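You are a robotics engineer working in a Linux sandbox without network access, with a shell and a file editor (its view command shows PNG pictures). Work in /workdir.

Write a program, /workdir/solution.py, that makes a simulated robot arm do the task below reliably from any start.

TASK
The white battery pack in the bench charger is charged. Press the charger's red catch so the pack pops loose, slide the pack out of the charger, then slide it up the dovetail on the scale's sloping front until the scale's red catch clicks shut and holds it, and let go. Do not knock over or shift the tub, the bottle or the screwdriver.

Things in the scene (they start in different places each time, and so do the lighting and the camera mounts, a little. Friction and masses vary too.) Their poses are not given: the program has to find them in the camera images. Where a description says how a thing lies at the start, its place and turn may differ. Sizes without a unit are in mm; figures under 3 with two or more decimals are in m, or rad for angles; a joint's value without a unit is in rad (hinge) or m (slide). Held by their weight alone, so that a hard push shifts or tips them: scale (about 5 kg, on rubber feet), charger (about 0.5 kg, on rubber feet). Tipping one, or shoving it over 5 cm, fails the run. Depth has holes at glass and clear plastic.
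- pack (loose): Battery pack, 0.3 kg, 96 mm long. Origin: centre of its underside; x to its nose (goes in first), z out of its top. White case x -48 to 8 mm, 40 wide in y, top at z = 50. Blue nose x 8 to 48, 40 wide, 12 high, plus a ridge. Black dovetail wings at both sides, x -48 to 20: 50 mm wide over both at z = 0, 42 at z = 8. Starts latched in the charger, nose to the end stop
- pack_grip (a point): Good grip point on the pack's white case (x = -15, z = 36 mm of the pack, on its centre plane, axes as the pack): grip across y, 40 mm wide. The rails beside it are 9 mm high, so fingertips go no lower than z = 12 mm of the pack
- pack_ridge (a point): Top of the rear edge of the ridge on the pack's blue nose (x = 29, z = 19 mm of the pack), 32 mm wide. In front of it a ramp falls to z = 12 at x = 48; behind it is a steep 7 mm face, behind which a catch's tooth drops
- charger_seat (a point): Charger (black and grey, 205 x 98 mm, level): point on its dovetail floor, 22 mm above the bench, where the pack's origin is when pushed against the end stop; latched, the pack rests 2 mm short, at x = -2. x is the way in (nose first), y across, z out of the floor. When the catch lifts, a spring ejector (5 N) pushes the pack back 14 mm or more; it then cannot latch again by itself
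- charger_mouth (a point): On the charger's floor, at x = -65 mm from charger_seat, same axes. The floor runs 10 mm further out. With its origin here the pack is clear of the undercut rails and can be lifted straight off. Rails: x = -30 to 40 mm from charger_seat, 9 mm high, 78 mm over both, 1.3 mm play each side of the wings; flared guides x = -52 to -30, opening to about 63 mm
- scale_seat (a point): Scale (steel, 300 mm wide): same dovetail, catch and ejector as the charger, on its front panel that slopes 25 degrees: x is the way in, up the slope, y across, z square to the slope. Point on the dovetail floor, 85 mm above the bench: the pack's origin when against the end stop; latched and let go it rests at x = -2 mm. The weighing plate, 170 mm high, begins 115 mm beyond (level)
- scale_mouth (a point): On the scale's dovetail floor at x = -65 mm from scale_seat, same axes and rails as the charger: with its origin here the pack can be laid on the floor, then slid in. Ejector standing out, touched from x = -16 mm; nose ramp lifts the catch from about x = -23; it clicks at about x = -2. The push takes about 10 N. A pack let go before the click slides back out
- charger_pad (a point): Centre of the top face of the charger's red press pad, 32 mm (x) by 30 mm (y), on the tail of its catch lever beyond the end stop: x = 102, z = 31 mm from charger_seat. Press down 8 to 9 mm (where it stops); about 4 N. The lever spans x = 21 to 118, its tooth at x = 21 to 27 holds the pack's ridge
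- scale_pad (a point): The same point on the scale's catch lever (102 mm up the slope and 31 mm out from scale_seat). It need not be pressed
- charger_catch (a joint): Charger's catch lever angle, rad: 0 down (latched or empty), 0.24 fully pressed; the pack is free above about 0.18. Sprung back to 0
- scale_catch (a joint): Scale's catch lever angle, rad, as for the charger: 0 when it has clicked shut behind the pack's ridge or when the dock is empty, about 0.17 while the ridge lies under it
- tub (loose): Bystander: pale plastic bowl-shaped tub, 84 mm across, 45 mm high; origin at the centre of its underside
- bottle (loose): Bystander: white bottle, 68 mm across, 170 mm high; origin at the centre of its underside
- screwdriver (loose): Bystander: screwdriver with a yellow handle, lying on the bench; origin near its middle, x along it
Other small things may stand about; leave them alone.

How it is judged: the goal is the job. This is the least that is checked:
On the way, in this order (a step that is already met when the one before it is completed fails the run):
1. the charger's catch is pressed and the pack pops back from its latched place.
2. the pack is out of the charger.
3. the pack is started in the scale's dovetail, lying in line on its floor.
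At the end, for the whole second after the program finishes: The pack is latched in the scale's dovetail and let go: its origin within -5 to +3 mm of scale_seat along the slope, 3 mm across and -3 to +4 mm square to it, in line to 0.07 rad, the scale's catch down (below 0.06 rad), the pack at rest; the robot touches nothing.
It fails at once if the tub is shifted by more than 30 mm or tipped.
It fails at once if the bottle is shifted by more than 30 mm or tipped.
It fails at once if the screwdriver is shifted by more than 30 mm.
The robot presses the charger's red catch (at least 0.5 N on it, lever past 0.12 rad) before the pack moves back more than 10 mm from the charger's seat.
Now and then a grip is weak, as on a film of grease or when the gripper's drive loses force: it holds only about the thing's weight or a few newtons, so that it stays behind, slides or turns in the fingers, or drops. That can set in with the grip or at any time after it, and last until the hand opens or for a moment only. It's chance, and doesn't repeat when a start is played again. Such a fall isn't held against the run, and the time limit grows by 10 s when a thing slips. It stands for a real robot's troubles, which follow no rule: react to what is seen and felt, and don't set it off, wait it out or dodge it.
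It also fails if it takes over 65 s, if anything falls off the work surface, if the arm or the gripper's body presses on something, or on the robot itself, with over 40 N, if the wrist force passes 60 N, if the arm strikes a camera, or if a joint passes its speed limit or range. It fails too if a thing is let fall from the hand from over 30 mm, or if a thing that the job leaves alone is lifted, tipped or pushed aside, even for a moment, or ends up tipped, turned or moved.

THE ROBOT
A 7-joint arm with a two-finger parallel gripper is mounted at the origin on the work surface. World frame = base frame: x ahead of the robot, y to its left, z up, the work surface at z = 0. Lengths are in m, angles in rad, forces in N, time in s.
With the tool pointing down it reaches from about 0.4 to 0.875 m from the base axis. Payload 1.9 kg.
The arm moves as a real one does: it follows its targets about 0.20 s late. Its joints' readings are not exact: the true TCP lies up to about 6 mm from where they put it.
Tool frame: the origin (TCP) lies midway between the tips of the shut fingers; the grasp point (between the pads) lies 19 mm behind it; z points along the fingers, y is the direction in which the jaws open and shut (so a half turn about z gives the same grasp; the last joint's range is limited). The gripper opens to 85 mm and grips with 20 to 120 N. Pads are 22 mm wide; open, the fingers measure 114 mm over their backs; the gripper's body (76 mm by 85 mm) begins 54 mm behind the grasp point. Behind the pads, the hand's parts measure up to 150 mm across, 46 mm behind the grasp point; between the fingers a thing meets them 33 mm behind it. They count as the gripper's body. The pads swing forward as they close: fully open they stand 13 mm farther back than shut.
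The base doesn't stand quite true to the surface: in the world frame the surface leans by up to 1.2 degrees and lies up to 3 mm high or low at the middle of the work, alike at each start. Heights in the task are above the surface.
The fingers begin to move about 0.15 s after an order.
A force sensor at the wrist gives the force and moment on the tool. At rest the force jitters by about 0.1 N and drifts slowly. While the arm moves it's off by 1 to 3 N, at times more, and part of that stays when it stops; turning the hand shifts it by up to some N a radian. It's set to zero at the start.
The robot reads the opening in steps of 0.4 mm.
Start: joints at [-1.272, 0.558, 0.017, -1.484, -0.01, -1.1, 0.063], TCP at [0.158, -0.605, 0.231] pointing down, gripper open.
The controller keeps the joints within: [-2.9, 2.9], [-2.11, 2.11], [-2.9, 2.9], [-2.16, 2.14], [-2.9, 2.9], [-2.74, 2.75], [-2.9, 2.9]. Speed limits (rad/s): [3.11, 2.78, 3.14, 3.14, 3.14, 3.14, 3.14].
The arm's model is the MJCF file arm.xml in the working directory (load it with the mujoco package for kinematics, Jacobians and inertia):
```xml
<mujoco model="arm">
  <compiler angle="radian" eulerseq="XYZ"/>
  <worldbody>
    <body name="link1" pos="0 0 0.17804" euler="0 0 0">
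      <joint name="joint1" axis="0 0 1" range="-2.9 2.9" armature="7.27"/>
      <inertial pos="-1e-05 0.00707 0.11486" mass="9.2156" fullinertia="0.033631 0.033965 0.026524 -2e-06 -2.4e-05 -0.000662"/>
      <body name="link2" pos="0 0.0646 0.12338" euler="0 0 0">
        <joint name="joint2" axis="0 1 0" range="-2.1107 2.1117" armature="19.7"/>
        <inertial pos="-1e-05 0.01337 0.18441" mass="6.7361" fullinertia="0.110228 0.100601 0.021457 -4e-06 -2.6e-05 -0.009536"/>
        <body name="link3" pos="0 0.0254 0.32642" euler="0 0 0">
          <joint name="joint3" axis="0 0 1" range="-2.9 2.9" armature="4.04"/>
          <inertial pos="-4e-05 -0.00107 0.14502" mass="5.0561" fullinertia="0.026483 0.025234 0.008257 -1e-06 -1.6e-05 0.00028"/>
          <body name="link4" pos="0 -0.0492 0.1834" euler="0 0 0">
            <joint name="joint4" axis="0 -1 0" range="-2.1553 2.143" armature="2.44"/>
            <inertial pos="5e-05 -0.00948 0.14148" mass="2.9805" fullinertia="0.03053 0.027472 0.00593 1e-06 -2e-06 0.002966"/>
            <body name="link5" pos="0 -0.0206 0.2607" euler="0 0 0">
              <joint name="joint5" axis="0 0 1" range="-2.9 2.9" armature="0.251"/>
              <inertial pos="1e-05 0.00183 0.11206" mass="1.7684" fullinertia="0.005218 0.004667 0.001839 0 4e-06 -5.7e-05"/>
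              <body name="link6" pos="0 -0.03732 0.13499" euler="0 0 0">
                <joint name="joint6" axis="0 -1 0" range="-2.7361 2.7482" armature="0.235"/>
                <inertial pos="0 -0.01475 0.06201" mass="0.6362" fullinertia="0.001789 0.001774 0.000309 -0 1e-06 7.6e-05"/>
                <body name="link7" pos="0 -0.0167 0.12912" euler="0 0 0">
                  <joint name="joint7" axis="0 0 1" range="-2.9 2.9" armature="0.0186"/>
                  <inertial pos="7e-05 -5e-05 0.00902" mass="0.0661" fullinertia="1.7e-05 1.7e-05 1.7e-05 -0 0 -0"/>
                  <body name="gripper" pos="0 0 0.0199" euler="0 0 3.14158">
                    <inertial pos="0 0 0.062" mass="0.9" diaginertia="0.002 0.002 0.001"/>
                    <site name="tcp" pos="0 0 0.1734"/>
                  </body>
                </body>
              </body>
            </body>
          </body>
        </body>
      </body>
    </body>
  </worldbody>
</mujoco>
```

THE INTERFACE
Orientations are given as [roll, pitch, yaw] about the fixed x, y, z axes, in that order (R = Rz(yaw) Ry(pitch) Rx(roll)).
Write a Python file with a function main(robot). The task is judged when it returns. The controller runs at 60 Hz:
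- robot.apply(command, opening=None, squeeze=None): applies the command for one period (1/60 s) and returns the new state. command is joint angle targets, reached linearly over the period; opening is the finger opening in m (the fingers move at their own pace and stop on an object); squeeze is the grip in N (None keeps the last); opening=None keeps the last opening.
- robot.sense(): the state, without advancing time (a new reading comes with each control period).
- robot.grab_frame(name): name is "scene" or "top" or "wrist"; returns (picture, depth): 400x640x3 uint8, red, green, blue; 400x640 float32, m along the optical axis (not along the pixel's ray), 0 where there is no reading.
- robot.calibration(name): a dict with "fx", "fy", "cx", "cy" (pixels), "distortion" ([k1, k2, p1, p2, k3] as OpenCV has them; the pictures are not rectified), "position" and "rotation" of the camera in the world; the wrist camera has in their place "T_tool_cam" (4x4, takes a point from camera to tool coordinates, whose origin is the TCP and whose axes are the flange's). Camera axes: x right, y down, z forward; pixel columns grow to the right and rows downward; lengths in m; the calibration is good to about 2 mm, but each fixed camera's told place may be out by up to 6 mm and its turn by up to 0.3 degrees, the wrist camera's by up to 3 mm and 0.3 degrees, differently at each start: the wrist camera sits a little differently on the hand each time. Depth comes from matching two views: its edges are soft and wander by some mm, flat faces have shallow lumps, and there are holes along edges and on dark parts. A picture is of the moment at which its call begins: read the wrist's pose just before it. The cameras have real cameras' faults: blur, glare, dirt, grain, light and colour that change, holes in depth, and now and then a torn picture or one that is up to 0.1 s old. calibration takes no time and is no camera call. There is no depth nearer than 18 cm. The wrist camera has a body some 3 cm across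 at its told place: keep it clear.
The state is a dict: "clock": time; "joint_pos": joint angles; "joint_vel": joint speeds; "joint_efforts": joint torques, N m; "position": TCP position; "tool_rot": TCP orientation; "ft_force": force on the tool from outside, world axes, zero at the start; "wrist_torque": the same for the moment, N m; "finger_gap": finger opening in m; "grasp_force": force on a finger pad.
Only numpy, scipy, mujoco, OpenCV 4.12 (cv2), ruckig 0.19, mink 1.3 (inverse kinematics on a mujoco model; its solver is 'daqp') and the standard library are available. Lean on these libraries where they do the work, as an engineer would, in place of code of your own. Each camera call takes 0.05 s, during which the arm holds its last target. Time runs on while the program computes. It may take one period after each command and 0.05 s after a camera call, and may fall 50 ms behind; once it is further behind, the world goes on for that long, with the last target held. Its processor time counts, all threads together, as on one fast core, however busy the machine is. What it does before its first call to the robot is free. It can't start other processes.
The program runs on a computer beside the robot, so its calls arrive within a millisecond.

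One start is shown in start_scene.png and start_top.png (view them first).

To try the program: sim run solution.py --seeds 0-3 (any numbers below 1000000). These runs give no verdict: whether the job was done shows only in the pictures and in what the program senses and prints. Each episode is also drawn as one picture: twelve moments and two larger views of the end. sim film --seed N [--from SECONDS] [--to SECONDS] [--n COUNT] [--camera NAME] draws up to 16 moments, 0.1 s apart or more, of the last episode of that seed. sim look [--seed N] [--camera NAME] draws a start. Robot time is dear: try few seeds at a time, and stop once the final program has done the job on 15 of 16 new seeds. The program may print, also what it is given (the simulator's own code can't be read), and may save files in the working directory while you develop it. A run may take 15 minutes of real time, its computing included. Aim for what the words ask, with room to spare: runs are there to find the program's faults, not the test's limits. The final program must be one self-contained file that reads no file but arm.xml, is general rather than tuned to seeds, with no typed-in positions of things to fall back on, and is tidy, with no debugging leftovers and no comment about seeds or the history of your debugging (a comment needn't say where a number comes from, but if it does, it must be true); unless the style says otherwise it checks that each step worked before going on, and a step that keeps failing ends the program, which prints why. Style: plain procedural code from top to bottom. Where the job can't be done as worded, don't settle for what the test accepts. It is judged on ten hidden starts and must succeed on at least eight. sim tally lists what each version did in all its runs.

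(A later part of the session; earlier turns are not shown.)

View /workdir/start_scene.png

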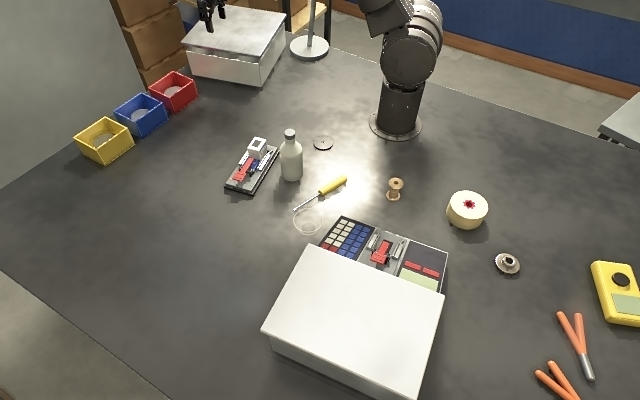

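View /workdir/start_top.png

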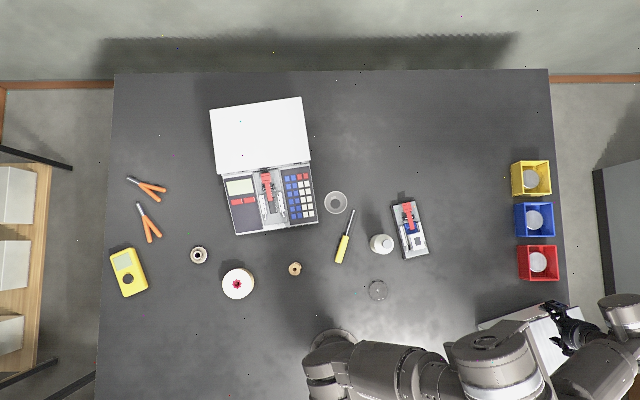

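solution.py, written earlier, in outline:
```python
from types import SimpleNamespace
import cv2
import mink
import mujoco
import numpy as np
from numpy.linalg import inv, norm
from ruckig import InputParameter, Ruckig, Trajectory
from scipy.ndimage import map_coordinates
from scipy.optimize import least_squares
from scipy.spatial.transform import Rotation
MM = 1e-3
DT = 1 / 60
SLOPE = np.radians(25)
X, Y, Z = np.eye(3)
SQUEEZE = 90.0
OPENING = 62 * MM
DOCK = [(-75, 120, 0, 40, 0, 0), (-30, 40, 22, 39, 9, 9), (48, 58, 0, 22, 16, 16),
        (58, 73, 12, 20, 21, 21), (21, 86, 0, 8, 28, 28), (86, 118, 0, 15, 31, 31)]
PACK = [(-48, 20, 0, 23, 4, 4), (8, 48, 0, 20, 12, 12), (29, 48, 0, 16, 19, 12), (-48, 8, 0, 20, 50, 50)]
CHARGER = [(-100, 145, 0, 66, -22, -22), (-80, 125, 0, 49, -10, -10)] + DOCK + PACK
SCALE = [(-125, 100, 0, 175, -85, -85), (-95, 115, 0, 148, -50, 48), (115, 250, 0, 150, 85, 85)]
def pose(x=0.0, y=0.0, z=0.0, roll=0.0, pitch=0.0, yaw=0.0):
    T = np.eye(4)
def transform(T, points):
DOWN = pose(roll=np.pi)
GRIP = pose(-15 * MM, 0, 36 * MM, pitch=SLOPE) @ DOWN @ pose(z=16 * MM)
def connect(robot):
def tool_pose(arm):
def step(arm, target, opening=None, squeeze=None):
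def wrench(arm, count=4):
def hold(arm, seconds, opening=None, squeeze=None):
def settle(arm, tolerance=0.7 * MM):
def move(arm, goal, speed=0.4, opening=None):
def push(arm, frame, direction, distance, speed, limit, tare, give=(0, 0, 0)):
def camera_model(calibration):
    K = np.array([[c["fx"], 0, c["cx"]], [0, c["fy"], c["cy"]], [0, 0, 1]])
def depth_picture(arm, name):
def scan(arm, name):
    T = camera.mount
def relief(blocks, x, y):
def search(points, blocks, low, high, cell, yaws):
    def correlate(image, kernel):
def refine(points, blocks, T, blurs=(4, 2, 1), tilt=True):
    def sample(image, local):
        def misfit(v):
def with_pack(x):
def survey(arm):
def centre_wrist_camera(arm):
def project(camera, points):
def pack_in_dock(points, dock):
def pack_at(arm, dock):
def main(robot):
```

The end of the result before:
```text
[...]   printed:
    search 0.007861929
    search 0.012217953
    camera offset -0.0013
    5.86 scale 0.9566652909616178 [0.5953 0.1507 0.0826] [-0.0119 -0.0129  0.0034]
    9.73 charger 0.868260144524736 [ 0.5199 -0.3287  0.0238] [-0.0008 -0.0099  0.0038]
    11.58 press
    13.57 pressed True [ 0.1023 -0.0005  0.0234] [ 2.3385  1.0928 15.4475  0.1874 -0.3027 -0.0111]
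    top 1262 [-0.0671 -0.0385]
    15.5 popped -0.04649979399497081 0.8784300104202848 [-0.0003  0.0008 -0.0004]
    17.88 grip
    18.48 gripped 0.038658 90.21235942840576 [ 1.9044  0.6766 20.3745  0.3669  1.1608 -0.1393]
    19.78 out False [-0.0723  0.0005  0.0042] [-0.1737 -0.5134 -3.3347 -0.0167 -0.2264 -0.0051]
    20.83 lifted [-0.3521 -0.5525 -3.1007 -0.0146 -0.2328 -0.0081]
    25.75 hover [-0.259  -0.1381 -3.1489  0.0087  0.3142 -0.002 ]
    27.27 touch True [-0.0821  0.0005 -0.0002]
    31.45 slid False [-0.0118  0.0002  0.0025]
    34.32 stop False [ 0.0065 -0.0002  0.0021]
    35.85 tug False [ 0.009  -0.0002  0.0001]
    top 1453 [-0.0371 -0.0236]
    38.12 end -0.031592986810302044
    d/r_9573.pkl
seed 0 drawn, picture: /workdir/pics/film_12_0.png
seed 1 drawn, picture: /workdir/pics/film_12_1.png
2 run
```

```bash
cd /workdir; cat > plot.py <<'E'
import pickle,sys,numpy as np,cv2
from solution import *
np.set_printoptions(precision=1,suppress=True,linewidth=200)
o=pickle.load(open(sys.argv[1],'rb'));mk=dict(o['marks'])
def dump(a,b,fr,st=4):
    D=o['loc'][fr];print('---',a,b)
    for i in range(mk[a],mk[b],st):
        s=o['log'][i][1];T=inv(D)@pose(*s['position'],*s['tool_rot'])@inv(GRIP)
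        print(round(s['clock'],2),T[:3,3]*1000,Rotation.from_matrix(T[:3,:3]).as_euler('xyz',degrees=True),s['ft_force']@D[:3,:3],s['wrist_torque']@D[:3,:3]*100,round(s['finger_gap']*1000,1),round(s['grasp_force']))
for a in sys.argv[2:]:
    a=a.split(',');dump(a[0],a[1],a[2],int(a[3]))
I=[]
for n,s,(im,d) in o['fr'][3::3]:
    im=im[...,::-1].copy();cv2.drawContours(im,cv2.findContours((d>0).astype(np.uint8),cv2.RETR_LIST,1)[0],-1,(0,255,0));cv2.putText(im,f"{s['clock']:.1f}",(5,20),0,.7,(0,0,255),2);I.append(im)
I=I[-9:]
while len(I)%3:I.append(I[0]*0)
cv2.imwrite('m.png',np.vstack([np.hstack(I[i:i+3]) for i in range(0,len(I),3)]))
E
python plot.py d/r_9573.pkl slid,end,scale,8 | head -50; python plot.py d/r_9572.pkl press,pressed,charger,5 grip,out,charger,4 hover,tug,scale,8
```

View /workdir/m.png

View /workdir/pics/film_12_1.png

```text
--- slid end
31.47 [-11.5   0.1   2.5] [ 0.  0. -0.] [-3.3  0.8 -6.1] [ 1.9 32.4  2.6] 38.7 91
31.6 [-9.5  0.1  2.5] [ 0.   0.1 -0. ] [-6.1  1.4 -6.5] [16.1 78.1  1.9] 38.7 91
31.73 [-8.9  0.1  2.4] [ 0.   0.2 -0. ] [-8.1  1.1 -4.4] [ 14.4 118.7   1.7] 38.7 91
31.87 [-7.4  0.1  2.4] [ 0.   0.1 -0. ] [-7.6  1.1 -5. ] [ 12.2 119.2   2.4] 38.7 91
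32.0 [-6.   0.1  2.4] [ 0.   0.1 -0. ] [-8.   1.1 -5.6] [ 10.6 119.    3.3] 38.7 91
32.13 [-4.9  0.1  2.3] [ 0.  0. -0.] [-8.   1.  -5.8] [ 10.9 120.7   3.6] 38.7 91
32.27 [-3.9  0.2  2.3] [ 0.   0.  -0.1] [-8.1  1.1 -5.1] [ 10.5 121.4   4.4] 38.7 91
32.4 [-2.9  0.2  2.3] [ 0.   0.  -0.1] [-7.8  1.1 -5.5] [  9.7 117.6   5.6] 38.7 91
32.53 [-1.8  0.1  2.3] [ 0.   0.  -0.1] [-7.4  0.9 -5.2] [  7.9 109.6   5.5] 38.7 91
32.67 [-0.8  0.1  2.3] [ 0.   0.  -0.1] [-7.5  0.9 -5.2] [  7.5 114.3   5.6] 38.7 91
32.8 [0.  0.2 2.3] [ 0.   0.  -0.1] [-7.5  1.1 -4.8] [  6.  115.9   5.3] 38.7 91
32.93 [1.1 0.2 2.2] [ 0.  -0.  -0.1] [-6.8  0.8 -4.8] [  1.2 104.5   5.4] 38.7 91
33.07 [2.  0.1 2.2] [ 0.  -0.  -0.1] [-7.2  0.8 -5.1] [  3.3 106.4   6.4] 38.7 91
33.2 [3.  0.1 2.3] [ 0. -0.  0.] [-7.1  2.2 -5.4] [ 36.2 108.   -2.3] 38.7 91
33.33 [3.9 0.1 2.2] [ 0. -0.  0.] [-7.1  1.2 -5.1] [ 17.5 107.8  -1.5] 38.7 91
33.47 [4.6 0.1 2.3] [0. 0. 0.] [-8.9  0.2 -3.6] [ -7.  152.    3.2] 38.7 91
33.6 [4.7 0.1 2.3] [-0.   0.1  0. ] [-10.5   0.3  -4.7] [ -5.6 167.7   5.7] 38.7 91
33.73 [4.7 0.1 2.4] [-0.   0.3  0. ] [-12.9   0.6  -3.7] [ -0.8 210.2   6.5] 38.7 91
33.87 [ 4.7 -0.   2.4] [-0.   0.4  0.1] [-15.2   3.9  -3.6] [ 65.6 256.4  -8.7] 38.7 91
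34.0 [ 4.8 -0.   2.5] [-0.   0.5  0.1] [-17.5   3.6  -3.2] [ 68.1 300.2 -12.1] 38.7 91
34.13 [ 5.1 -0.1  2.4] [-0.   0.5  0.1] [-18.1   2.4  -5.3] [ 45.6 299.3  -5.9] 38.7 91
34.27 [ 6.2 -0.2  2.1] [-0.   0.5  0. ] [-18.1   2.   -9.6] [ 32.7 279.7  -0.3] 38.7 92
34.4 [ 6.9 -0.3  1.9] [-0.   0.5  0. ] [-18.6   1.4 -11.9] [ 23.7 277.4   5.6] 38.7 92
34.53 [ 7.4 -0.3  1.7] [-0.   0.5  0. ] [-18.1   1.4 -12.4] [ 21.5 271.    4.6] 38.7 92
34.67 [ 7.5 -0.3  1.7] [-0.   0.5  0. ] [-18.2   1.4 -11.9] [ 21.6 271.7   5.1] 38.7 92
34.8 [ 7.5 -0.3  1.6] [-0.   0.5  0. ] [-18.1   1.3 -11.9] [ 22.8 272.2   5.3] 38.7 92
34.93 [ 7.5 -0.3  1.7] [-0.   0.5  0. ] [-18.2   1.3 -11.8] [ 21.7 272.7   5.6] 38.7 92
35.07 [ 7.5 -0.3  1.7] [-0.   0.5  0. ] [-18.1   1.4 -11.9] [ 22.2 273.8   4.5] 38.7 92
35.2 [ 7.5 -0.3  1.6] [-0.   0.5  0. ] [-19.1   1.2 -10.9] [ 21.1 293.2   5.6] 38.7 92
35.33 [ 8.4 -0.2  1.3] [-0.   0.4  0. ] [-18.   -0.3 -13.3] [-10.5 277.2  15.2] 38.7 92
35.47 [ 8.9 -0.2  1.1] [-0.   0.3  0. ] [-18.5  -0.4 -13.4] [-14.6 289.3  15.4] 38.7 92
35.6 [ 9.3 -0.1  0.8] [-0.   0.1  0. ] [-15.3   0.3  -9.4] [ -0.4 252.5   8.6] 38.7 93
35.73 [ 9.1 -0.1  0.4] [-0.   0.1  0. ] [-13.6   0.6  -5.7] [  5.3 232.9   5.2] 38.7 93
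35.87 [ 9.  -0.2  0.1] [ 0.  0. -0.] [-11.6   1.2  -2.6] [  8.3 200.8   2.2] 38.7 94
36.0 [ 8.9 -0.2 -0.2] [ 0.  -0.1 -0. ] [-9.8  0.7 -2.2] [  5.  167.5   3.7] 38.7 94
36.13 [11.1 -0.3 -0.9] [ 0.  -0.5 -0. ] [0.9 0.8 0.1] [ 1.7 -4.4 -0. ] 56.8 0
36.27 [ 7.3 -0.8 -1.2] [-0.  -0.2 -0. ] [-0.3  0.8  0.5] [-0.2  0.2  1.8] 62.2 0
36.4 [ 5.4 -1.  -1.3] [-0.  -0.1 -0. ] [0.4 0.1 0.2] [ 0.3 -1.1  1.2] 62.2 0
36.53 [ 4.5 -1.1 -1.4] [-0.  0. -0.] [0.2 0.6 0.1] [-0.1  0.1  1.6] 62.2 0
36.67 [ 5.  -1.1 -0. ] [-0.  -0.  -0.1] [0.8 0.4 0.1] [-0.5 -3.7  0.5] 62.2 0
36.8 [ 4.2 -1.8 10.7] [-0.1  0.5 -0.1] [-2.   0.7 -1.7] [-0.2  0.6  0.2] 62.2 0
36.93 [13.3 -1.5 28.2] [-0.1  0.3 -0.1] [ 0.3  1.8 -0. ] [ 0.1 -2.5  1.4] 62.2 0
37.07 [23.7 -1.5 44.3] [-0.1 -0.1 -0. ] [-0.4  0.2  0.2] [-0.4 -1.8  0.8] 62.2 0
37.2 [27.8 -1.4 51.9] [-0.1 -0.1 -0. ] [0.5 0.8 0. ] [-0.  -0.6  0.8] 62.2 0
37.33 [27.9 -1.4 53.2] [-0.1 -0.  -0. ] [ 0.1  0.8 -0.2] [-0.3 -0.7  2. ] 62.2 0
37.47 [25.2 -1.1 55.7] [-0.1 -0.2 -0.1] [2.2 0.7 0.2] [-0.5 -8.   0.5] 62.2 0
37.6 [ 9.1 -0.9 60.2] [-0.1 -0.1 -0. ] [1.  1.8 0.2] [-0.8  1.7  1. ] 62.2 0
37.73 [-1.2 -0.7 63.9] [-0.1 -0.2  0. ] [ 0.1  1.1 -0.3] [0.4 2.5 1.3] 62.2 0
37.87 [-5.6 -0.7 64. ] [-0.1 -0.1  0. ] [0.3 0.2 0.2] [1.1 0.2 1.2] 62.2 0
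--- press pressed
10.14 [131.6   0.4  27.5] [  0.1 -25.   -0.1] [-0.6  0.1 -0.2] [-1.2  0.8  1.3] 0.0 0
10.22 [131.4   0.3  27.3] [  0.1 -25.   -0.1] [-1.   0.1  0.2] [-1.6  1.6  0. ] 0.0 0
10.31 [131.3   0.2  27.1] [  0.1 -25.1  -0.1] [-0.7 -0.4  0. ] [-1.9  1.7  0.4] 0.0 0
10.39 [131.3   0.2  26.8] [  0.1 -25.1  -0.1] [-0.6 -0.1  0.1] [-0.5  0.7  0.8] 0.0 0
10.47 [131.2   0.1  25.8] [  0.1 -25.1  -0.1] [-0.4 -0.1  0.3] [-0.6  0.7  0. ] 0.0 0
10.56 [131.    0.   24.5] [  0.  -25.   -0.1] [-0.6 -0.2  0.1] [-0.6  1.4  0.5] 0.0 0
10.64 [130.9  -0.1  23.5] [  0.  -25.   -0.1] [-0.6 -0.8  0.1] [-2.2  0.3  0.3] 0.0 0
10.72 [130.8  -0.1  22.5] [  0.  -25.   -0.1] [-0.5 -0.4  0.3] [-1.4  1.9  1.1] 0.0 0
10.81 [130.8  -0.1  21.7] [  0.  -25.   -0.1] [-1.  -0.5  0.3] [-0.9  1.3  0.4] 0.0 0
10.89 [130.9  -0.1  21. ] [  0.  -25.   -0.1] [-0.7 -0.6  3.3] [-4.7  0.9  0. ] 0.0 1
10.97 [131.1  -0.1  20.5] [  0.  -25.   -0.1] [-0.4 -1.5  4.5] [-23.3  -3.1   0.3] 0.0 2
11.06 [131.4  -0.   19.8] [  0.  -25.1  -0.1] [ 0.3 -2.2  5.1] [-40.5 -11.8   1.8] 0.0 2
11.14 [131.7   0.1  19.1] [  0.1 -25.1  -0.1] [ 0.1 -2.2  5.2] [-42.4 -21.1   1.6] 0.0 3
11.22 [131.9   0.3  18.3] [  0.1 -25.1  -0.1] [ 1.6 -1.5  4.8] [-31.4 -34.7   2.1] 0.0 2
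11.31 [131.7   0.1  17.2] [  0.1 -25.1  -0.1] [ 2.2 -0.2  5.4] [  6.  -57.9   0.2] -0.0 3
11.39 [131.7   0.2  16.4] [  0.1 -25.1  -0.1] [ 2.4 -0.1  4.5] [  1.6 -52.9   0.9] -0.0 2
11.47 [131.5   0.   15.4] [  0.1 -25.1  -0.1] [2.7 0.3 3.7] [  9.5 -60.   -0.5] -0.0 2
11.56 [131.4  -0.   14.5] [  0.1 -25.1  -0.1] [2.7 0.2 4.8] [  6.9 -66.4   0.8] -0.0 3
11.64 [131.5  -0.1  13.8] [  0.  -25.1  -0.1] [ 2.5 -0.  11.3] [  6.1 -56.    0.5] -0.0 6
11.72 [131.6  -0.   13.5] [  0.  -25.1  -0.1] [ 1.4 -0.3 17.7] [  1.1 -28.9   0.9] -0.0 9
11.81 [131.5  -0.   13.5] [  0.  -25.1  -0.1] [ 1.3 -0.2 17.5] [  0.9 -27.5   0.1] -0.0 9
11.89 [131.6  -0.   13.5] [  0.  -25.1  -0.1] [ 1.5 -0.3 17.4] [  1.  -29.3   0.5] -0.0 9
11.97 [131.6  -0.   13.5] [  0.  -25.1  -0.1] [ 1.4 -0.3 17.4] [  0.6 -29.4   0.3] -0.0 9
12.06 [131.5  -0.   13.5] [  0.  -25.1  -0.1] [ 1.5 -0.1 17.5] [  0.7 -28.8   0.4] -0.0 9
--- grip out
16.12 [-34.    1.2   0.1] [-0.3 -0.  -0.6] [-0.5 -0.1  0.4] [ -1.  -26.2   0.5] 62.2 0
16.18 [-34.2   1.3   0. ] [-0.3 -0.  -0.6] [-0.7 -0.2  0.4] [ -0.4 -26.8   0.2] 62.2 0
16.25 [-34.3   1.3  -0.1] [-0.3 -0.  -0.6] [-0.6 -0.2  0.3] [  0.  -26.2   0.2] 62.2 0
16.32 [-34.3   1.3  -0.1] [-0.3 -0.  -0.6] [-0.7 -0.1  0.2] [ -1.1 -25.8   0.1] 53.8 0
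16.38 [-34.3   1.3  -0.1] [-0.3 -0.  -0.6] [-0.8 -0.2  0.3] [ -0.7 -26.4   0.2] 44.0 0
16.45 [-34.3   1.3   0.1] [-0.3 -0.  -0.6] [ 1.6  1.5 30.1] [ 28.5 144.9 -14.3] 38.7 91
16.52 [-34.3   1.3   0.1] [-0.3 -0.  -0.6] [ 0.3  2.4 23.3] [ 43.7 121.7 -15.8] 38.7 90
16.58 [-34.3   1.3   0.1] [-0.3 -0.  -0.6] [ 0.6  1.8 23. ] [ 33.3 114.  -16. ] 38.7 90
16.65 [-34.3   1.3   0.1] [-0.3 -0.  -0.6] [ 0.6  2.  23.1] [ 36.2 116.2 -15.9] 38.7 90
16.72 [-34.3   1.3   0.1] [-0.3 -0.  -0.6] [ 0.6  2.1 23.2] [ 37.2 116.2 -16.7] 38.7 90
16.78 [-34.3   1.3   0.1] [-0.3 -0.  -0.6] [ 0.6  1.9 23.1] [ 35.5 116.4 -16.4] 38.7 90
16.85 [-34.3   1.3   0.1] [-0.3 -0.  -0.6] [ 5.   0.9 25.3] [ 20.1  63.2 -15.4] 38.7 90
16.92 [-34.8   1.2  -0. ] [-0.3 -0.1 -0.6] [11.6  2.5 42. ] [ 57.7  79.3 -18.7] 38.7 93
16.98 [-36.1   0.8  -0. ] [-0.3 -0.1 -0.6] [10.3  1.4 37. ] [ 50.2  67.5 -12.4] 38.7 92
17.05 [-39.    0.6  -0. ] [-0.3 -0.  -0.6] [ 8.1 -0.7 29.1] [21.  34.4 -1.7] 38.7 91
17.12 [-42.2   0.4  -0. ] [-0.3  0.  -0.6] [ 5.8  0.3 22. ] [20.3  7.4 -2.3] 38.7 90
17.18 [-45.5   0.3  -0. ] [-0.4  0.1 -0.6] [ 3.3  0.2 13.6] [ 20.5 -19.9  -1.7] 38.7 89
17.25 [-48.7   0.3  -0. ] [-0.4  0.2 -0.5] [ 2.1 -0.4  7.9] [ 18.5 -45.   -2.5] 38.7 89
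17.32 [-51.7   0.3  -0. ] [-0.4  0.2 -0.5] [ 0.8 -0.   2.6] [ 11.6 -62.5  -2.2] 38.7 90
17.38 [-54.9   0.2   0.1] [-0.4  0.2 -0.6] [-0.  -0.6 -2.1] [  2.2 -65.4  -0.9] 38.7 90
17.45 [-58.    0.2   0.6] [-0.4  0.3 -0.6] [-1.  -0.5 -4.4] [ -3.2 -52.3   2.1] 38.7 90
17.52 [-60.6   0.2   1.4] [-0.4  0.2 -0.6] [-0.3  0.4 -4.7] [ -1.1 -54.1   1. ] 38.7 90
17.58 [-62.9   0.6   2.4] [-0.4  0.1 -0.6] [-0.4  0.  -4.1] [ -0.7 -55.6   0.7] 38.7 90
17.65 [-65.2   0.8   3.1] [-0.4  0.1 -0.6] [-0.4  0.4 -4.1] [ -2.1 -55.    1.7] 38.7 90
17.72 [-67.7   0.9   3.5] [-0.3  0.  -0.6] [-1.7  0.4 -3.7] [ -0.  -53.2  -0. ] 38.7 90
17.78 [-69.7   1.    3.8] [-0.3  0.  -0.6] [-1.2 -0.1 -3.6] [ -0.7 -51.1   0.5] 38.7 90
17.85 [-70.8   1.1   4. ] [-0.3 -0.  -0.6] [-0.6  0.2 -3.6] [ -0.2 -52.3  -0.2] 38.7 90
17.92 [-71.2   1.1   4. ] [-0.3 -0.  -0.6] [-0.5  0.2 -3.6] [ -0.7 -53.5   0.4] 38.7 90
--- hover tug
24.13 [-82.    0.1   8.1] [ 0. -0.  0.] [-2.1 -0.2 -3.3] [-1.2  4.7  0.4] 38.7 91
24.27 [-81.8   0.3   8. ] [ 0. -0.  0.] [-1.9 -0.2 -3.1] [-1.3  4.6  0.8] 38.7 91
24.4 [-81.8   0.3   7.2] [ 0. -0.  0.] [-2.  -0.3 -3.3] [-1.3  4.5  0.4] 38.7 91
24.53 [-82.    0.4   6.2] [0. 0. 0.] [-2.  -0.5 -2.9] [-1.1  5.2  0.6] 38.7 91
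24.67 [-82.    0.3   5.3] [0. 0. 0.] [-2.4 -0.  -2.9] [-1.1  5.   1.6] 38.7 91
24.8 [-82.    0.3   4.4] [0. 0. 0.] [-2.4 -0.1 -2.8] [-0.7  6.2  0.6] 38.7 91
24.93 [-81.9   0.3   3.5] [ 0. -0.  0.] [-2.4  0.  -3. ] [-0.5  5.   0.6] 38.7 91
25.07 [-81.9   0.3   2.6] [ 0. -0.  0.] [-2.  -0.1 -3.2] [-1.8  4.8  1.5] 38.7 91
25.2 [-81.9   0.3   1.6] [ 0. -0.  0.] [-1.9 -0.3 -3. ] [-0.7  5.8  0.7] 38.7 91
25.33 [-81.9   0.3   0.7] [ 0. -0.  0.] [-2.4 -0.3 -3. ] [-0.4  5.5  0.3] 38.7 91
25.47 [-81.9   0.3  -0.2] [ 0. -0.  0.] [-2.  -0.  -3.2] [-0.7  5.6  1. ] 38.7 91
25.6 [-82.2   0.3  -0.8] [0. 0. 0.] [-1.4  1.  16. ] [-1.2 76.2 -4. ] 38.7 93
25.73 [-82.2   0.3  -0.8] [0. 0. 0.] [-1.3  1.2 16.6] [-1.8 76.4 -3.3] 38.7 93
25.87 [-82.2   0.3  -0.8] [0. 0. 0.] [-1.3  1.2 16.5] [-1.2 76.1 -3.2] 38.7 93
26.0 [-82.2   0.3  -0.8] [0. 0. 0.] [-1.3  1.2 16.5] [-0.8 75.9 -3.4] 38.7 93
26.13 [-82.2   0.3  -0.8] [0. 0. 0.] [-1.4  1.2 16.5] [-1.8 76.1 -3.5] 38.7 93
26.27 [-82.    0.3  -0.6] [ 0.   0.1 -0. ] [-5.6  1.9 13. ] [ 13.3 142.9 -11.8] 38.7 93
26.4 [-79.7  -0.1  -0.5] [ 0.   0.1 -0. ] [-3.6 -0.5  4.5] [-9.  81.3 -3.7] 38.7 92
26.53 [-76.5   0.1  -0.3] [0. 0. 0.] [-2.5  0.  -2.6] [-2.9 16.2  0.8] 38.7 91
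26.67 [-73.9   0.3   0.1] [0.  0.1 0. ] [-2.2  0.2 -2.9] [-1.7  5.9  1.4] 38.7 91
26.8 [-70.9   0.4   1.1] [0.  0.1 0. ] [-2.6 -0.5 -2.9] [-1.5  4.9  0.8] 38.7 91
26.93 [-67.7   0.3   1.9] [ 0. -0.  0.] [-2.2 -0.2 -3.3] [-0.5  5.4  1.2] 38.7 91
27.07 [-64.8   0.3   2.3] [ 0. -0.  0.] [-1.7 -0.1 -3.5] [-1.1  4.3  1.6] 38.7 91
27.2 [-61.9   0.2   2.6] [ 0.  -0.1  0. ] [-2.5 -0.5 -2.8] [-0.8  5.3  0.8] 38.7 91
27.33 [-58.9   0.2   3. ] [ 0.  -0.1  0. ] [-2.2  0.2 -3.8] [-1.9  4.7  0.7] 38.7 91
27.47 [-55.9   0.1   3.4] [-0.  -0.1  0. ] [-2.1  0.3 -2.7] [-0.2  6.2  1.4] 38.7 91
27.6 [-52.8   0.1   3.7] [-0.  -0.2  0.1] [-2.2  0.  -2.7] [-1.6  6.5  0.7] 38.7 91
27.73 [-50.5  -0.2   3.7] [-0.  -0.2 -0.1] [-2.3 -0.4 -3.2] [-2.3  6.4  1.2] 38.7 91
27.87 [-48.7  -0.2   3. ] [-0.  -0.1 -0.1] [-2.4 -0.7 -3.1] [-0.6  5.9  1. ] 38.7 91
28.0 [-46.5  -0.2   2.7] [-0.   0.  -0.1] [-3.9 -0.4 -2.9] [-4.1 43.6  7.4] 38.7 91
28.13 [-45.8  -0.    2.8] [ 0.   0.2 -0.1] [-9.6 -1.1 -2.7] [-24.  149.9  24. ] 38.7 91
28.27 [-40.7  -0.6   2.4] [-0.1 -0.1 -0.1] [-4.  -3.  -5.8] [-56.7  19.1  14.8] 38.7 91
28.4 [-38.6  -0.6   2.5] [-0.1 -0.  -0.1] [-4.6 -5.  -6.6] [-97.3  37.   23.6] 38.7 91
28.53 [-36.   -0.5   2.5] [-0.   0.  -0.1] [-4.9 -5.4 -7.1] [-101.1   37.7   24.6] 38.7 91
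28.67 [-33.3  -0.5   2.4] [-0.   0.  -0.1] [-4.3 -4.8 -7.2] [-96.5  36.3  25.8] 38.7 91
28.8 [-30.5  -0.6   2.4] [-0.  -0.  -0.1] [-4.1 -4.1 -6.3] [-77.7  32.   21.4] 38.7 91
28.93 [-27.7  -0.6   2.3] [-0.  -0.  -0.1] [-3.8 -2.9 -6.1] [-65.3  29.2  18.5] 38.7 91
29.07 [-25.1  -0.6   2.3] [-0. -0. -0.] [-3.5 -2.6 -5.7] [-49.6  25.9  15.4] 38.7 91
29.2 [-22.7  -0.6   2.3] [-0.   0.  -0.1] [-6.1 -3.1 -6.8] [-49.8  69.4  14.9] 38.7 91
29.33 [-20.4  -0.7   2.1] [-0.   0.1 -0.1] [-3.8 -0.9 -5.6] [-19.8  39.6   6.9] 38.7 91
29.47 [-17.   -0.7   2.1] [-0. -0. -0.] [-4.7 -1.  -6.5] [-20.6  42.1   7.6] 38.7 91
29.6 [-14.5  -0.7   2.1] [-0. -0. -0.] [-5.5 -0.3 -6.7] [-11.4  42.2   4.9] 38.7 91
29.73 [-12.4  -0.7   2.2] [-0.   0.1 -0.1] [-8.2 -1.3 -6.8] [-26.5  98.6   7.1] 38.7 91
29.87 [-11.   -0.7   2.1] [ 0.   0.2 -0.1] [-9.2 -0.5 -5.2] [ -9.5 129.1   5.7] 38.7 91
30.0 [-9.2 -0.7  2.1] [ 0.   0.2 -0.1] [-9.2 -0.5 -5.1] [-10.8 127.2   5.3] 38.7 91
30.13 [-8.2 -0.7  2.1] [ 0.   0.2 -0.1] [-9.3 -0.7 -4.7] [-11.3 129.9   6.2] 38.7 91
30.27 [-7.2 -0.7  2.1] [ 0.   0.2 -0.1] [-9.2 -0.3 -5. ] [-11.1 129.    6.1] 38.7 91
30.4 [-6.3 -0.7  2.1] [ 0.   0.2 -0.1] [-9.  -0.5 -5. ] [ -9.8 129.6   6.1] 38.7 91
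30.53 [-5.2 -0.7  2.1] [ 0.   0.2 -0.1] [-8.7 -0.7 -4.8] [ -7.9 124.7   5.9] 38.7 91
30.67 [-4.1 -0.7  2.1] [ 0.   0.2 -0.1] [-8.7 -0.6 -4.8] [ -7.2 120.1   5.1] 38.7 91
30.8 [-3.3 -0.7  2.1] [ 0.   0.2 -0.1] [-8.9 -0.3 -4.8] [ -8.  122.8   6.6] 38.7 91
30.93 [-2.4 -0.7  2.1] [ 0.   0.2 -0.1] [-8.5 -0.6 -4.7] [ -7.1 119.3   5.8] 38.7 91
31.07 [-1.1 -0.7  2.1] [-0.   0.1 -0.1] [-8.3 -0.2 -4.6] [  1.4 114.6   2.8] 38.7 91
31.2 [ 0.3 -0.7  2. ] [-0.   0.1 -0.1] [-8.   0.4 -4.8] [  9.1 113.4   0.7] 38.7 91
31.33 [ 1.5 -0.7  2. ] [-0.  0. -0.] [-6.   0.7 -5.5] [16.9 68.  -0.2] 38.7 91
31.47 [ 1.6 -0.7  2.1] [ 0.   0.1 -0.1] [-11.    0.   -4.6] [  1.5 165.9   2.2] 38.7 91
31.6 [ 1.6 -0.7  2.2] [ 0.   0.3 -0.1] [-13.2  -0.4  -4.1] [ -4.7 205.5   7.8] 38.7 91
31.73 [ 1.7 -0.7  2.2] [ 0.   0.4 -0.1] [-15.5  -0.4  -3.7] [-13.  243.4  12.6] 38.7 91
31.87 [ 1.8 -0.7  2.3] [ 0.   0.5 -0.1] [-17.8  -1.   -4.1] [-22.6 280.1  14.6] 38.7 91
32.0 [ 1.8 -0.7  2.3] [ 0.   0.6 -0.1] [-20.   -1.5  -4.1] [-31.6 317.6  19.4] 38.7 92
32.13 [ 1.9 -0.7  2.3] [ 0.   0.7 -0.1] [-21.8  -1.9  -4.7] [-41.9 348.2  23. ] 38.7 92
32.27 [ 2.  -0.6  2.4] [ 0.1  0.8 -0.2] [-23.8  -2.2  -5.4] [-45.7 371.4  26.8] 38.7 92
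32.4 [ 2.7 -0.6  2.2] [ 0.1  0.7 -0.1] [-19.8  -0.8  -9.6] [-21.9 288.4  18.7] 38.7 92
32.53 [ 2.7 -0.6  1.8] [ 0.   0.6 -0.1] [-20.5   0.3  -0.8] [  4.2 349.3   8.2] 38.7 93
32.67 [ 2.6 -0.6  1.3] [ 0.   0.5 -0.1] [-17.   -0.3  -0.5] [  0.7 291.2   3.1] 38.7 93
32.8 [ 2.5 -0.6  0.9] [ 0.   0.4 -0.1] [-14.6  -0.3  -0.4] [ -1.4 244.9   3.1] 38.7 94
32.93 [ 2.4 -0.6  0.6] [-0.   0.3 -0.1] [-12.   -0.6  -0.2] [ -2.2 197.6   2.6] 38.7 94
33.07 [ 2.4 -0.6  0.2] [-0.   0.2 -0.1] [-9.5 -0.3 -0.7] [ -2.4 149.8   2.6] 38.7 94
33.2 [ 2.3 -0.6 -0.1] [-0.   0.1 -0.1] [-5.3  0.5  4.6] [ -1.2 128.2  -0.7] 38.7 94
33.33 [ 2.3 -0.6 -0.1] [-0.   0.  -0.1] [-3.7 -0.1  1.8] [-9.3 95.3  0.7] 38.7 94
33.47 [ 2.2 -0.6  0.3] [-0.1 -0.3 -0.1] [ 3.2 -1.9 -5.8] [-37.7 -83.3   5.6] 38.7 94
```

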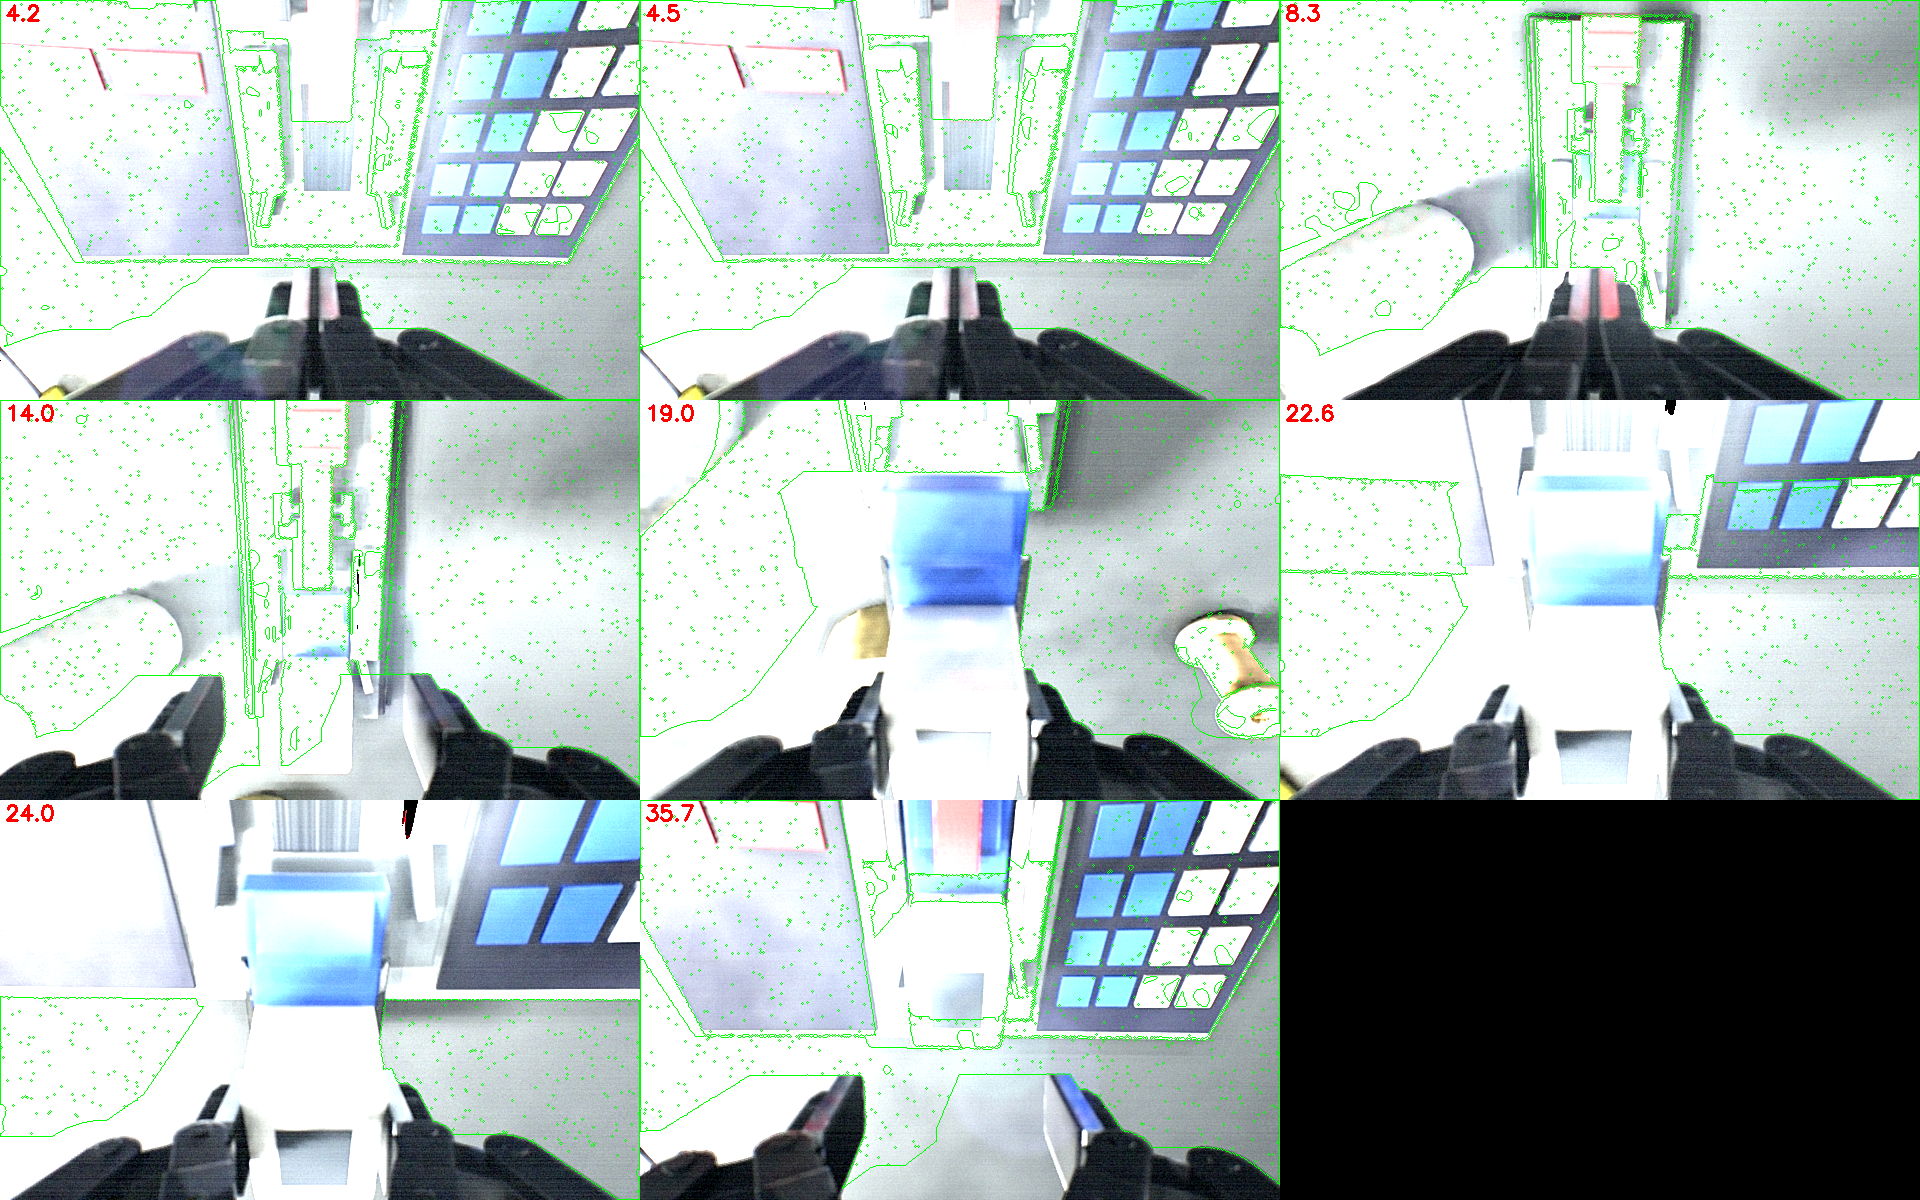

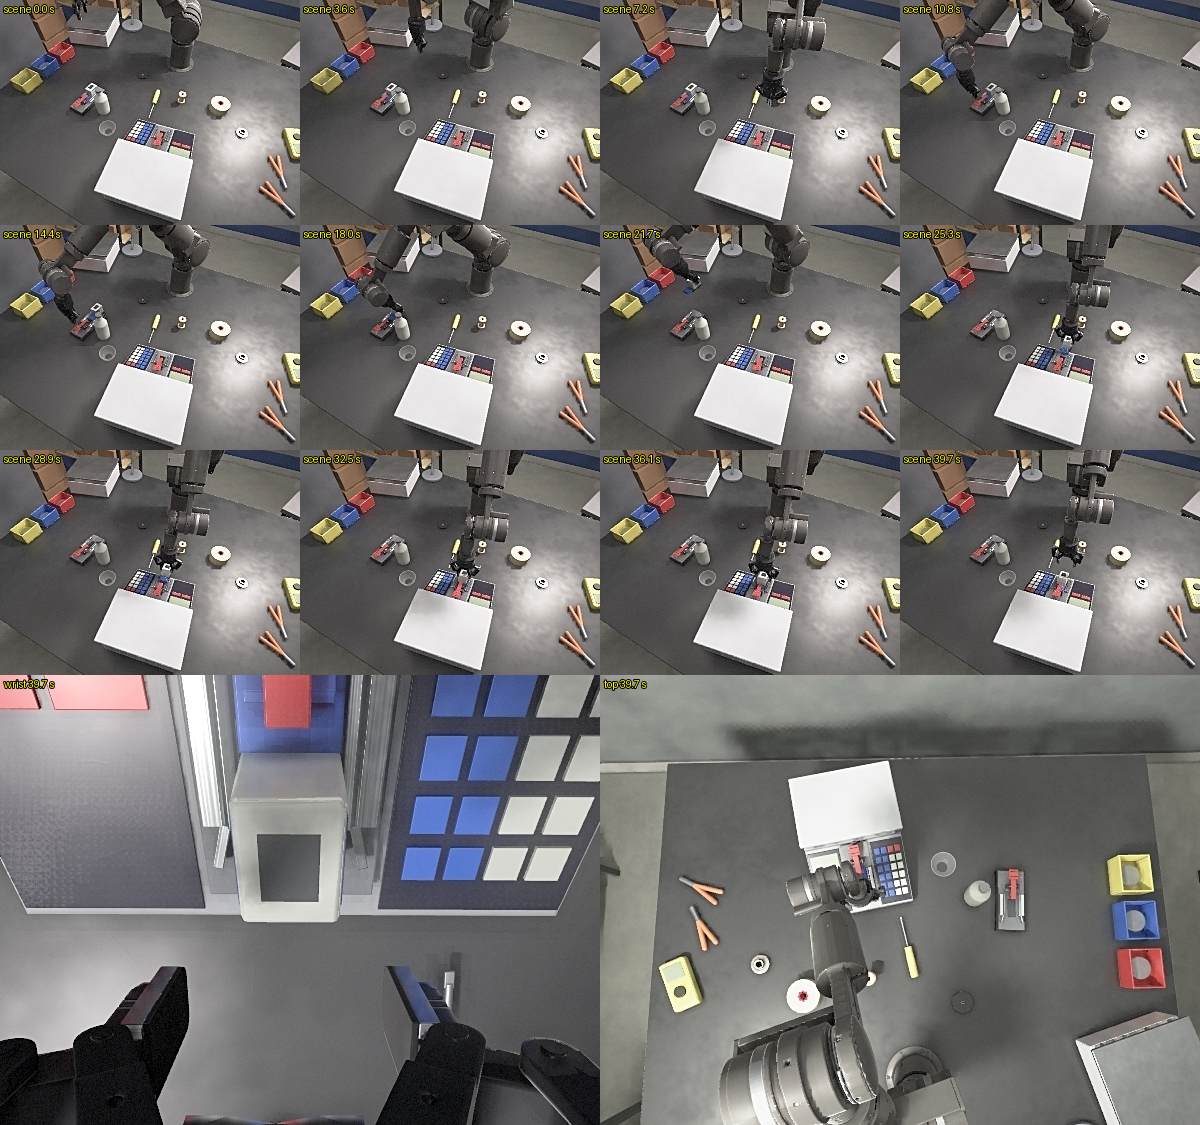

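```bash
cd /workdir; cat > ident.py <<'E'
import pickle,numpy as np,mujoco,cv2
from scipy.signal import lfilter
np.set_printoptions(precision=2,suppress=True,linewidth=200)
m=mujoco.MjModel.from_xml_path('arm.xml');d=mujoco.MjData(m)
for f in ('d/r_9572.pkl','d/r_9573.pkl'):
  o=pickle.load(open(f,'rb'));L=o['log']
  t0=np.array([l[1]['clock'] for l in L]);k=np.round((t0-t0[0])*60).astype(int);n=k[-1]+1;idx=np.searchsorted(k,np.arange(n),'right')-1
  ok=np.zeros(n,bool);ok[k]=1
  qc=np.array([l[0] for l in L])[idx];g=lambda key:np.array([l[1][key] for l in L])[idx]
  q,v,tau,F,Mo=g('joint_pos'),g('joint_vel'),g('joint_efforts'),g('ft_force'),g('wrist_torque')
  G=[]
  for a in q: d.qpos[:]=a;mujoco.mj_forward(m,d);G.append(d.qfrc_bias.copy())
  u=tau-np.array(G)
  for j in range(7):
    best=None
    for dl in np.arange(0,12,.5):
      for tc in (.01,1,2,3,4,5,6,8):
        t=np.arange(n);x=np.interp(t-dl,t,qc[:,j]);a=np.exp(-1/tc);x=lfilter([1-a],[1,-a],x-x[0])+x[0]
        e=x-q[:,j];h=6
        D=lambda z:z[h:]-z[:-h]
        I=np.cumsum(e)/60
        A=np.c_[D(e),D(I),D(v[:,j]),D(np.gradient(x)*60)];y=D(u[:,j]);w=ok[h:]&ok[:-h]
        c=np.linalg.lstsq(A[w],y[w],rcond=None)[0];r=(A@c-y)[w].std()/y[w].std()
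        if best is None or r<best[0]:best=(r,dl,tc,c)
    sl=(abs(v[:,j])>.008)&(abs(v[:,j])<.1)&(np.linalg.norm(F,axis=1)<2)
    print(j,np.round(best[0],2),best[1:], 'fric',np.median(u[sl&(v[:,j]>0),j]).round(2),np.median(u[sl&(v[:,j]<0),j]).round(2))
  if '72' in f:
    img=np.full((1400,1900,3),255,np.uint8)
    for j in range(7):
        t=np.arange(n);x=np.interp(t-6,t,qc[:,j]);a=np.exp(-1/6);x=lfilter([1-a],[1,-a],x-x[0])+x[0];e=x-q[:,j]
        for z,c in((e/.01,(0,0,255)),(u[:,j]/np.percentile(abs(u[:,j]),97),(255,0,0)),(np.tanh(v[:,j]/.05),(0,160,0)),(0*e,(0,0,0))):
            z=z[480:2000];cv2.polylines(img,[np.c_[np.arange(len(z))*1.25,j*200+100-np.clip(z,-1.2,1.2)*80].astype(np.int32)],0,c)
    cv2.imwrite('m.png',img)
E
python ident.py 2>/dev/null
```

View /workdir/m.png

```text
0 0.43 (np.float64(4.0), 8, array([2541.58, 5456.99, -226.41,  218.33])) fric 13.64 -13.24
1 0.27 (np.float64(3.5), 8, array([4602.34, 6547.53, -310.06,  273.06])) fric 22.35 -16.53
2 0.41 (np.float64(0.5), 2, array([ 1511.03,  6549.05,   -65.04, -1774.51])) fric 9.95 -9.97
3 0.28 (np.float64(3.5), 8, array([2245.42, 3105.21,  -85.18,   60.3 ])) fric 13.15 -13.33
4 0.54 (np.float64(4.0), 8, array([ 528.43, 1604.01,   -8.9 ,    6.37])) fric 4.22 -4.16
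5 0.38 (np.float64(2.5), 8, array([546.76, 500.81,  -9.69,  -6.03])) fric 2.03 -1.93
6 0.6 (np.float64(4.0), 8, array([191.61, 851.88,  -1.2 ,  -0.36])) fric 0.56 -0.56
0 0.59 (np.float64(0.0), 0.01, array([ 979.22,   81.3 , -151.64,   -8.41])) fric 13.56 -12.97
1 0.37 (np.float64(0.0), 8, array([3150.96, 1183.3 , -208.06,   48.59])) fric 23.05 -23.06
2 0.38 (np.float64(0.5), 2, array([ 1546.76,  6772.57,   -65.57, -1866.48])) fric 10.02 -9.71
3 0.44 (np.float64(3.5), 8, array([1775.93, 2834.95,  -82.88,   71.89])) fric 12.62 -13.35
4 0.67 (np.float64(4.0), 8, array([ 368.52, 1616.9 ,   -8.9 ,    7.96])) fric 4.23 -4.24
5 0.66 (np.float64(0.0), 8, array([238.24, 199.42, -11.68,  -1.34])) fric 2.03 -1.9
6 0.84 (np.float64(4.0), 8, array([ 58.65, 386.24,  -0.53,   1.13])) fric 0.57 -0.56
```

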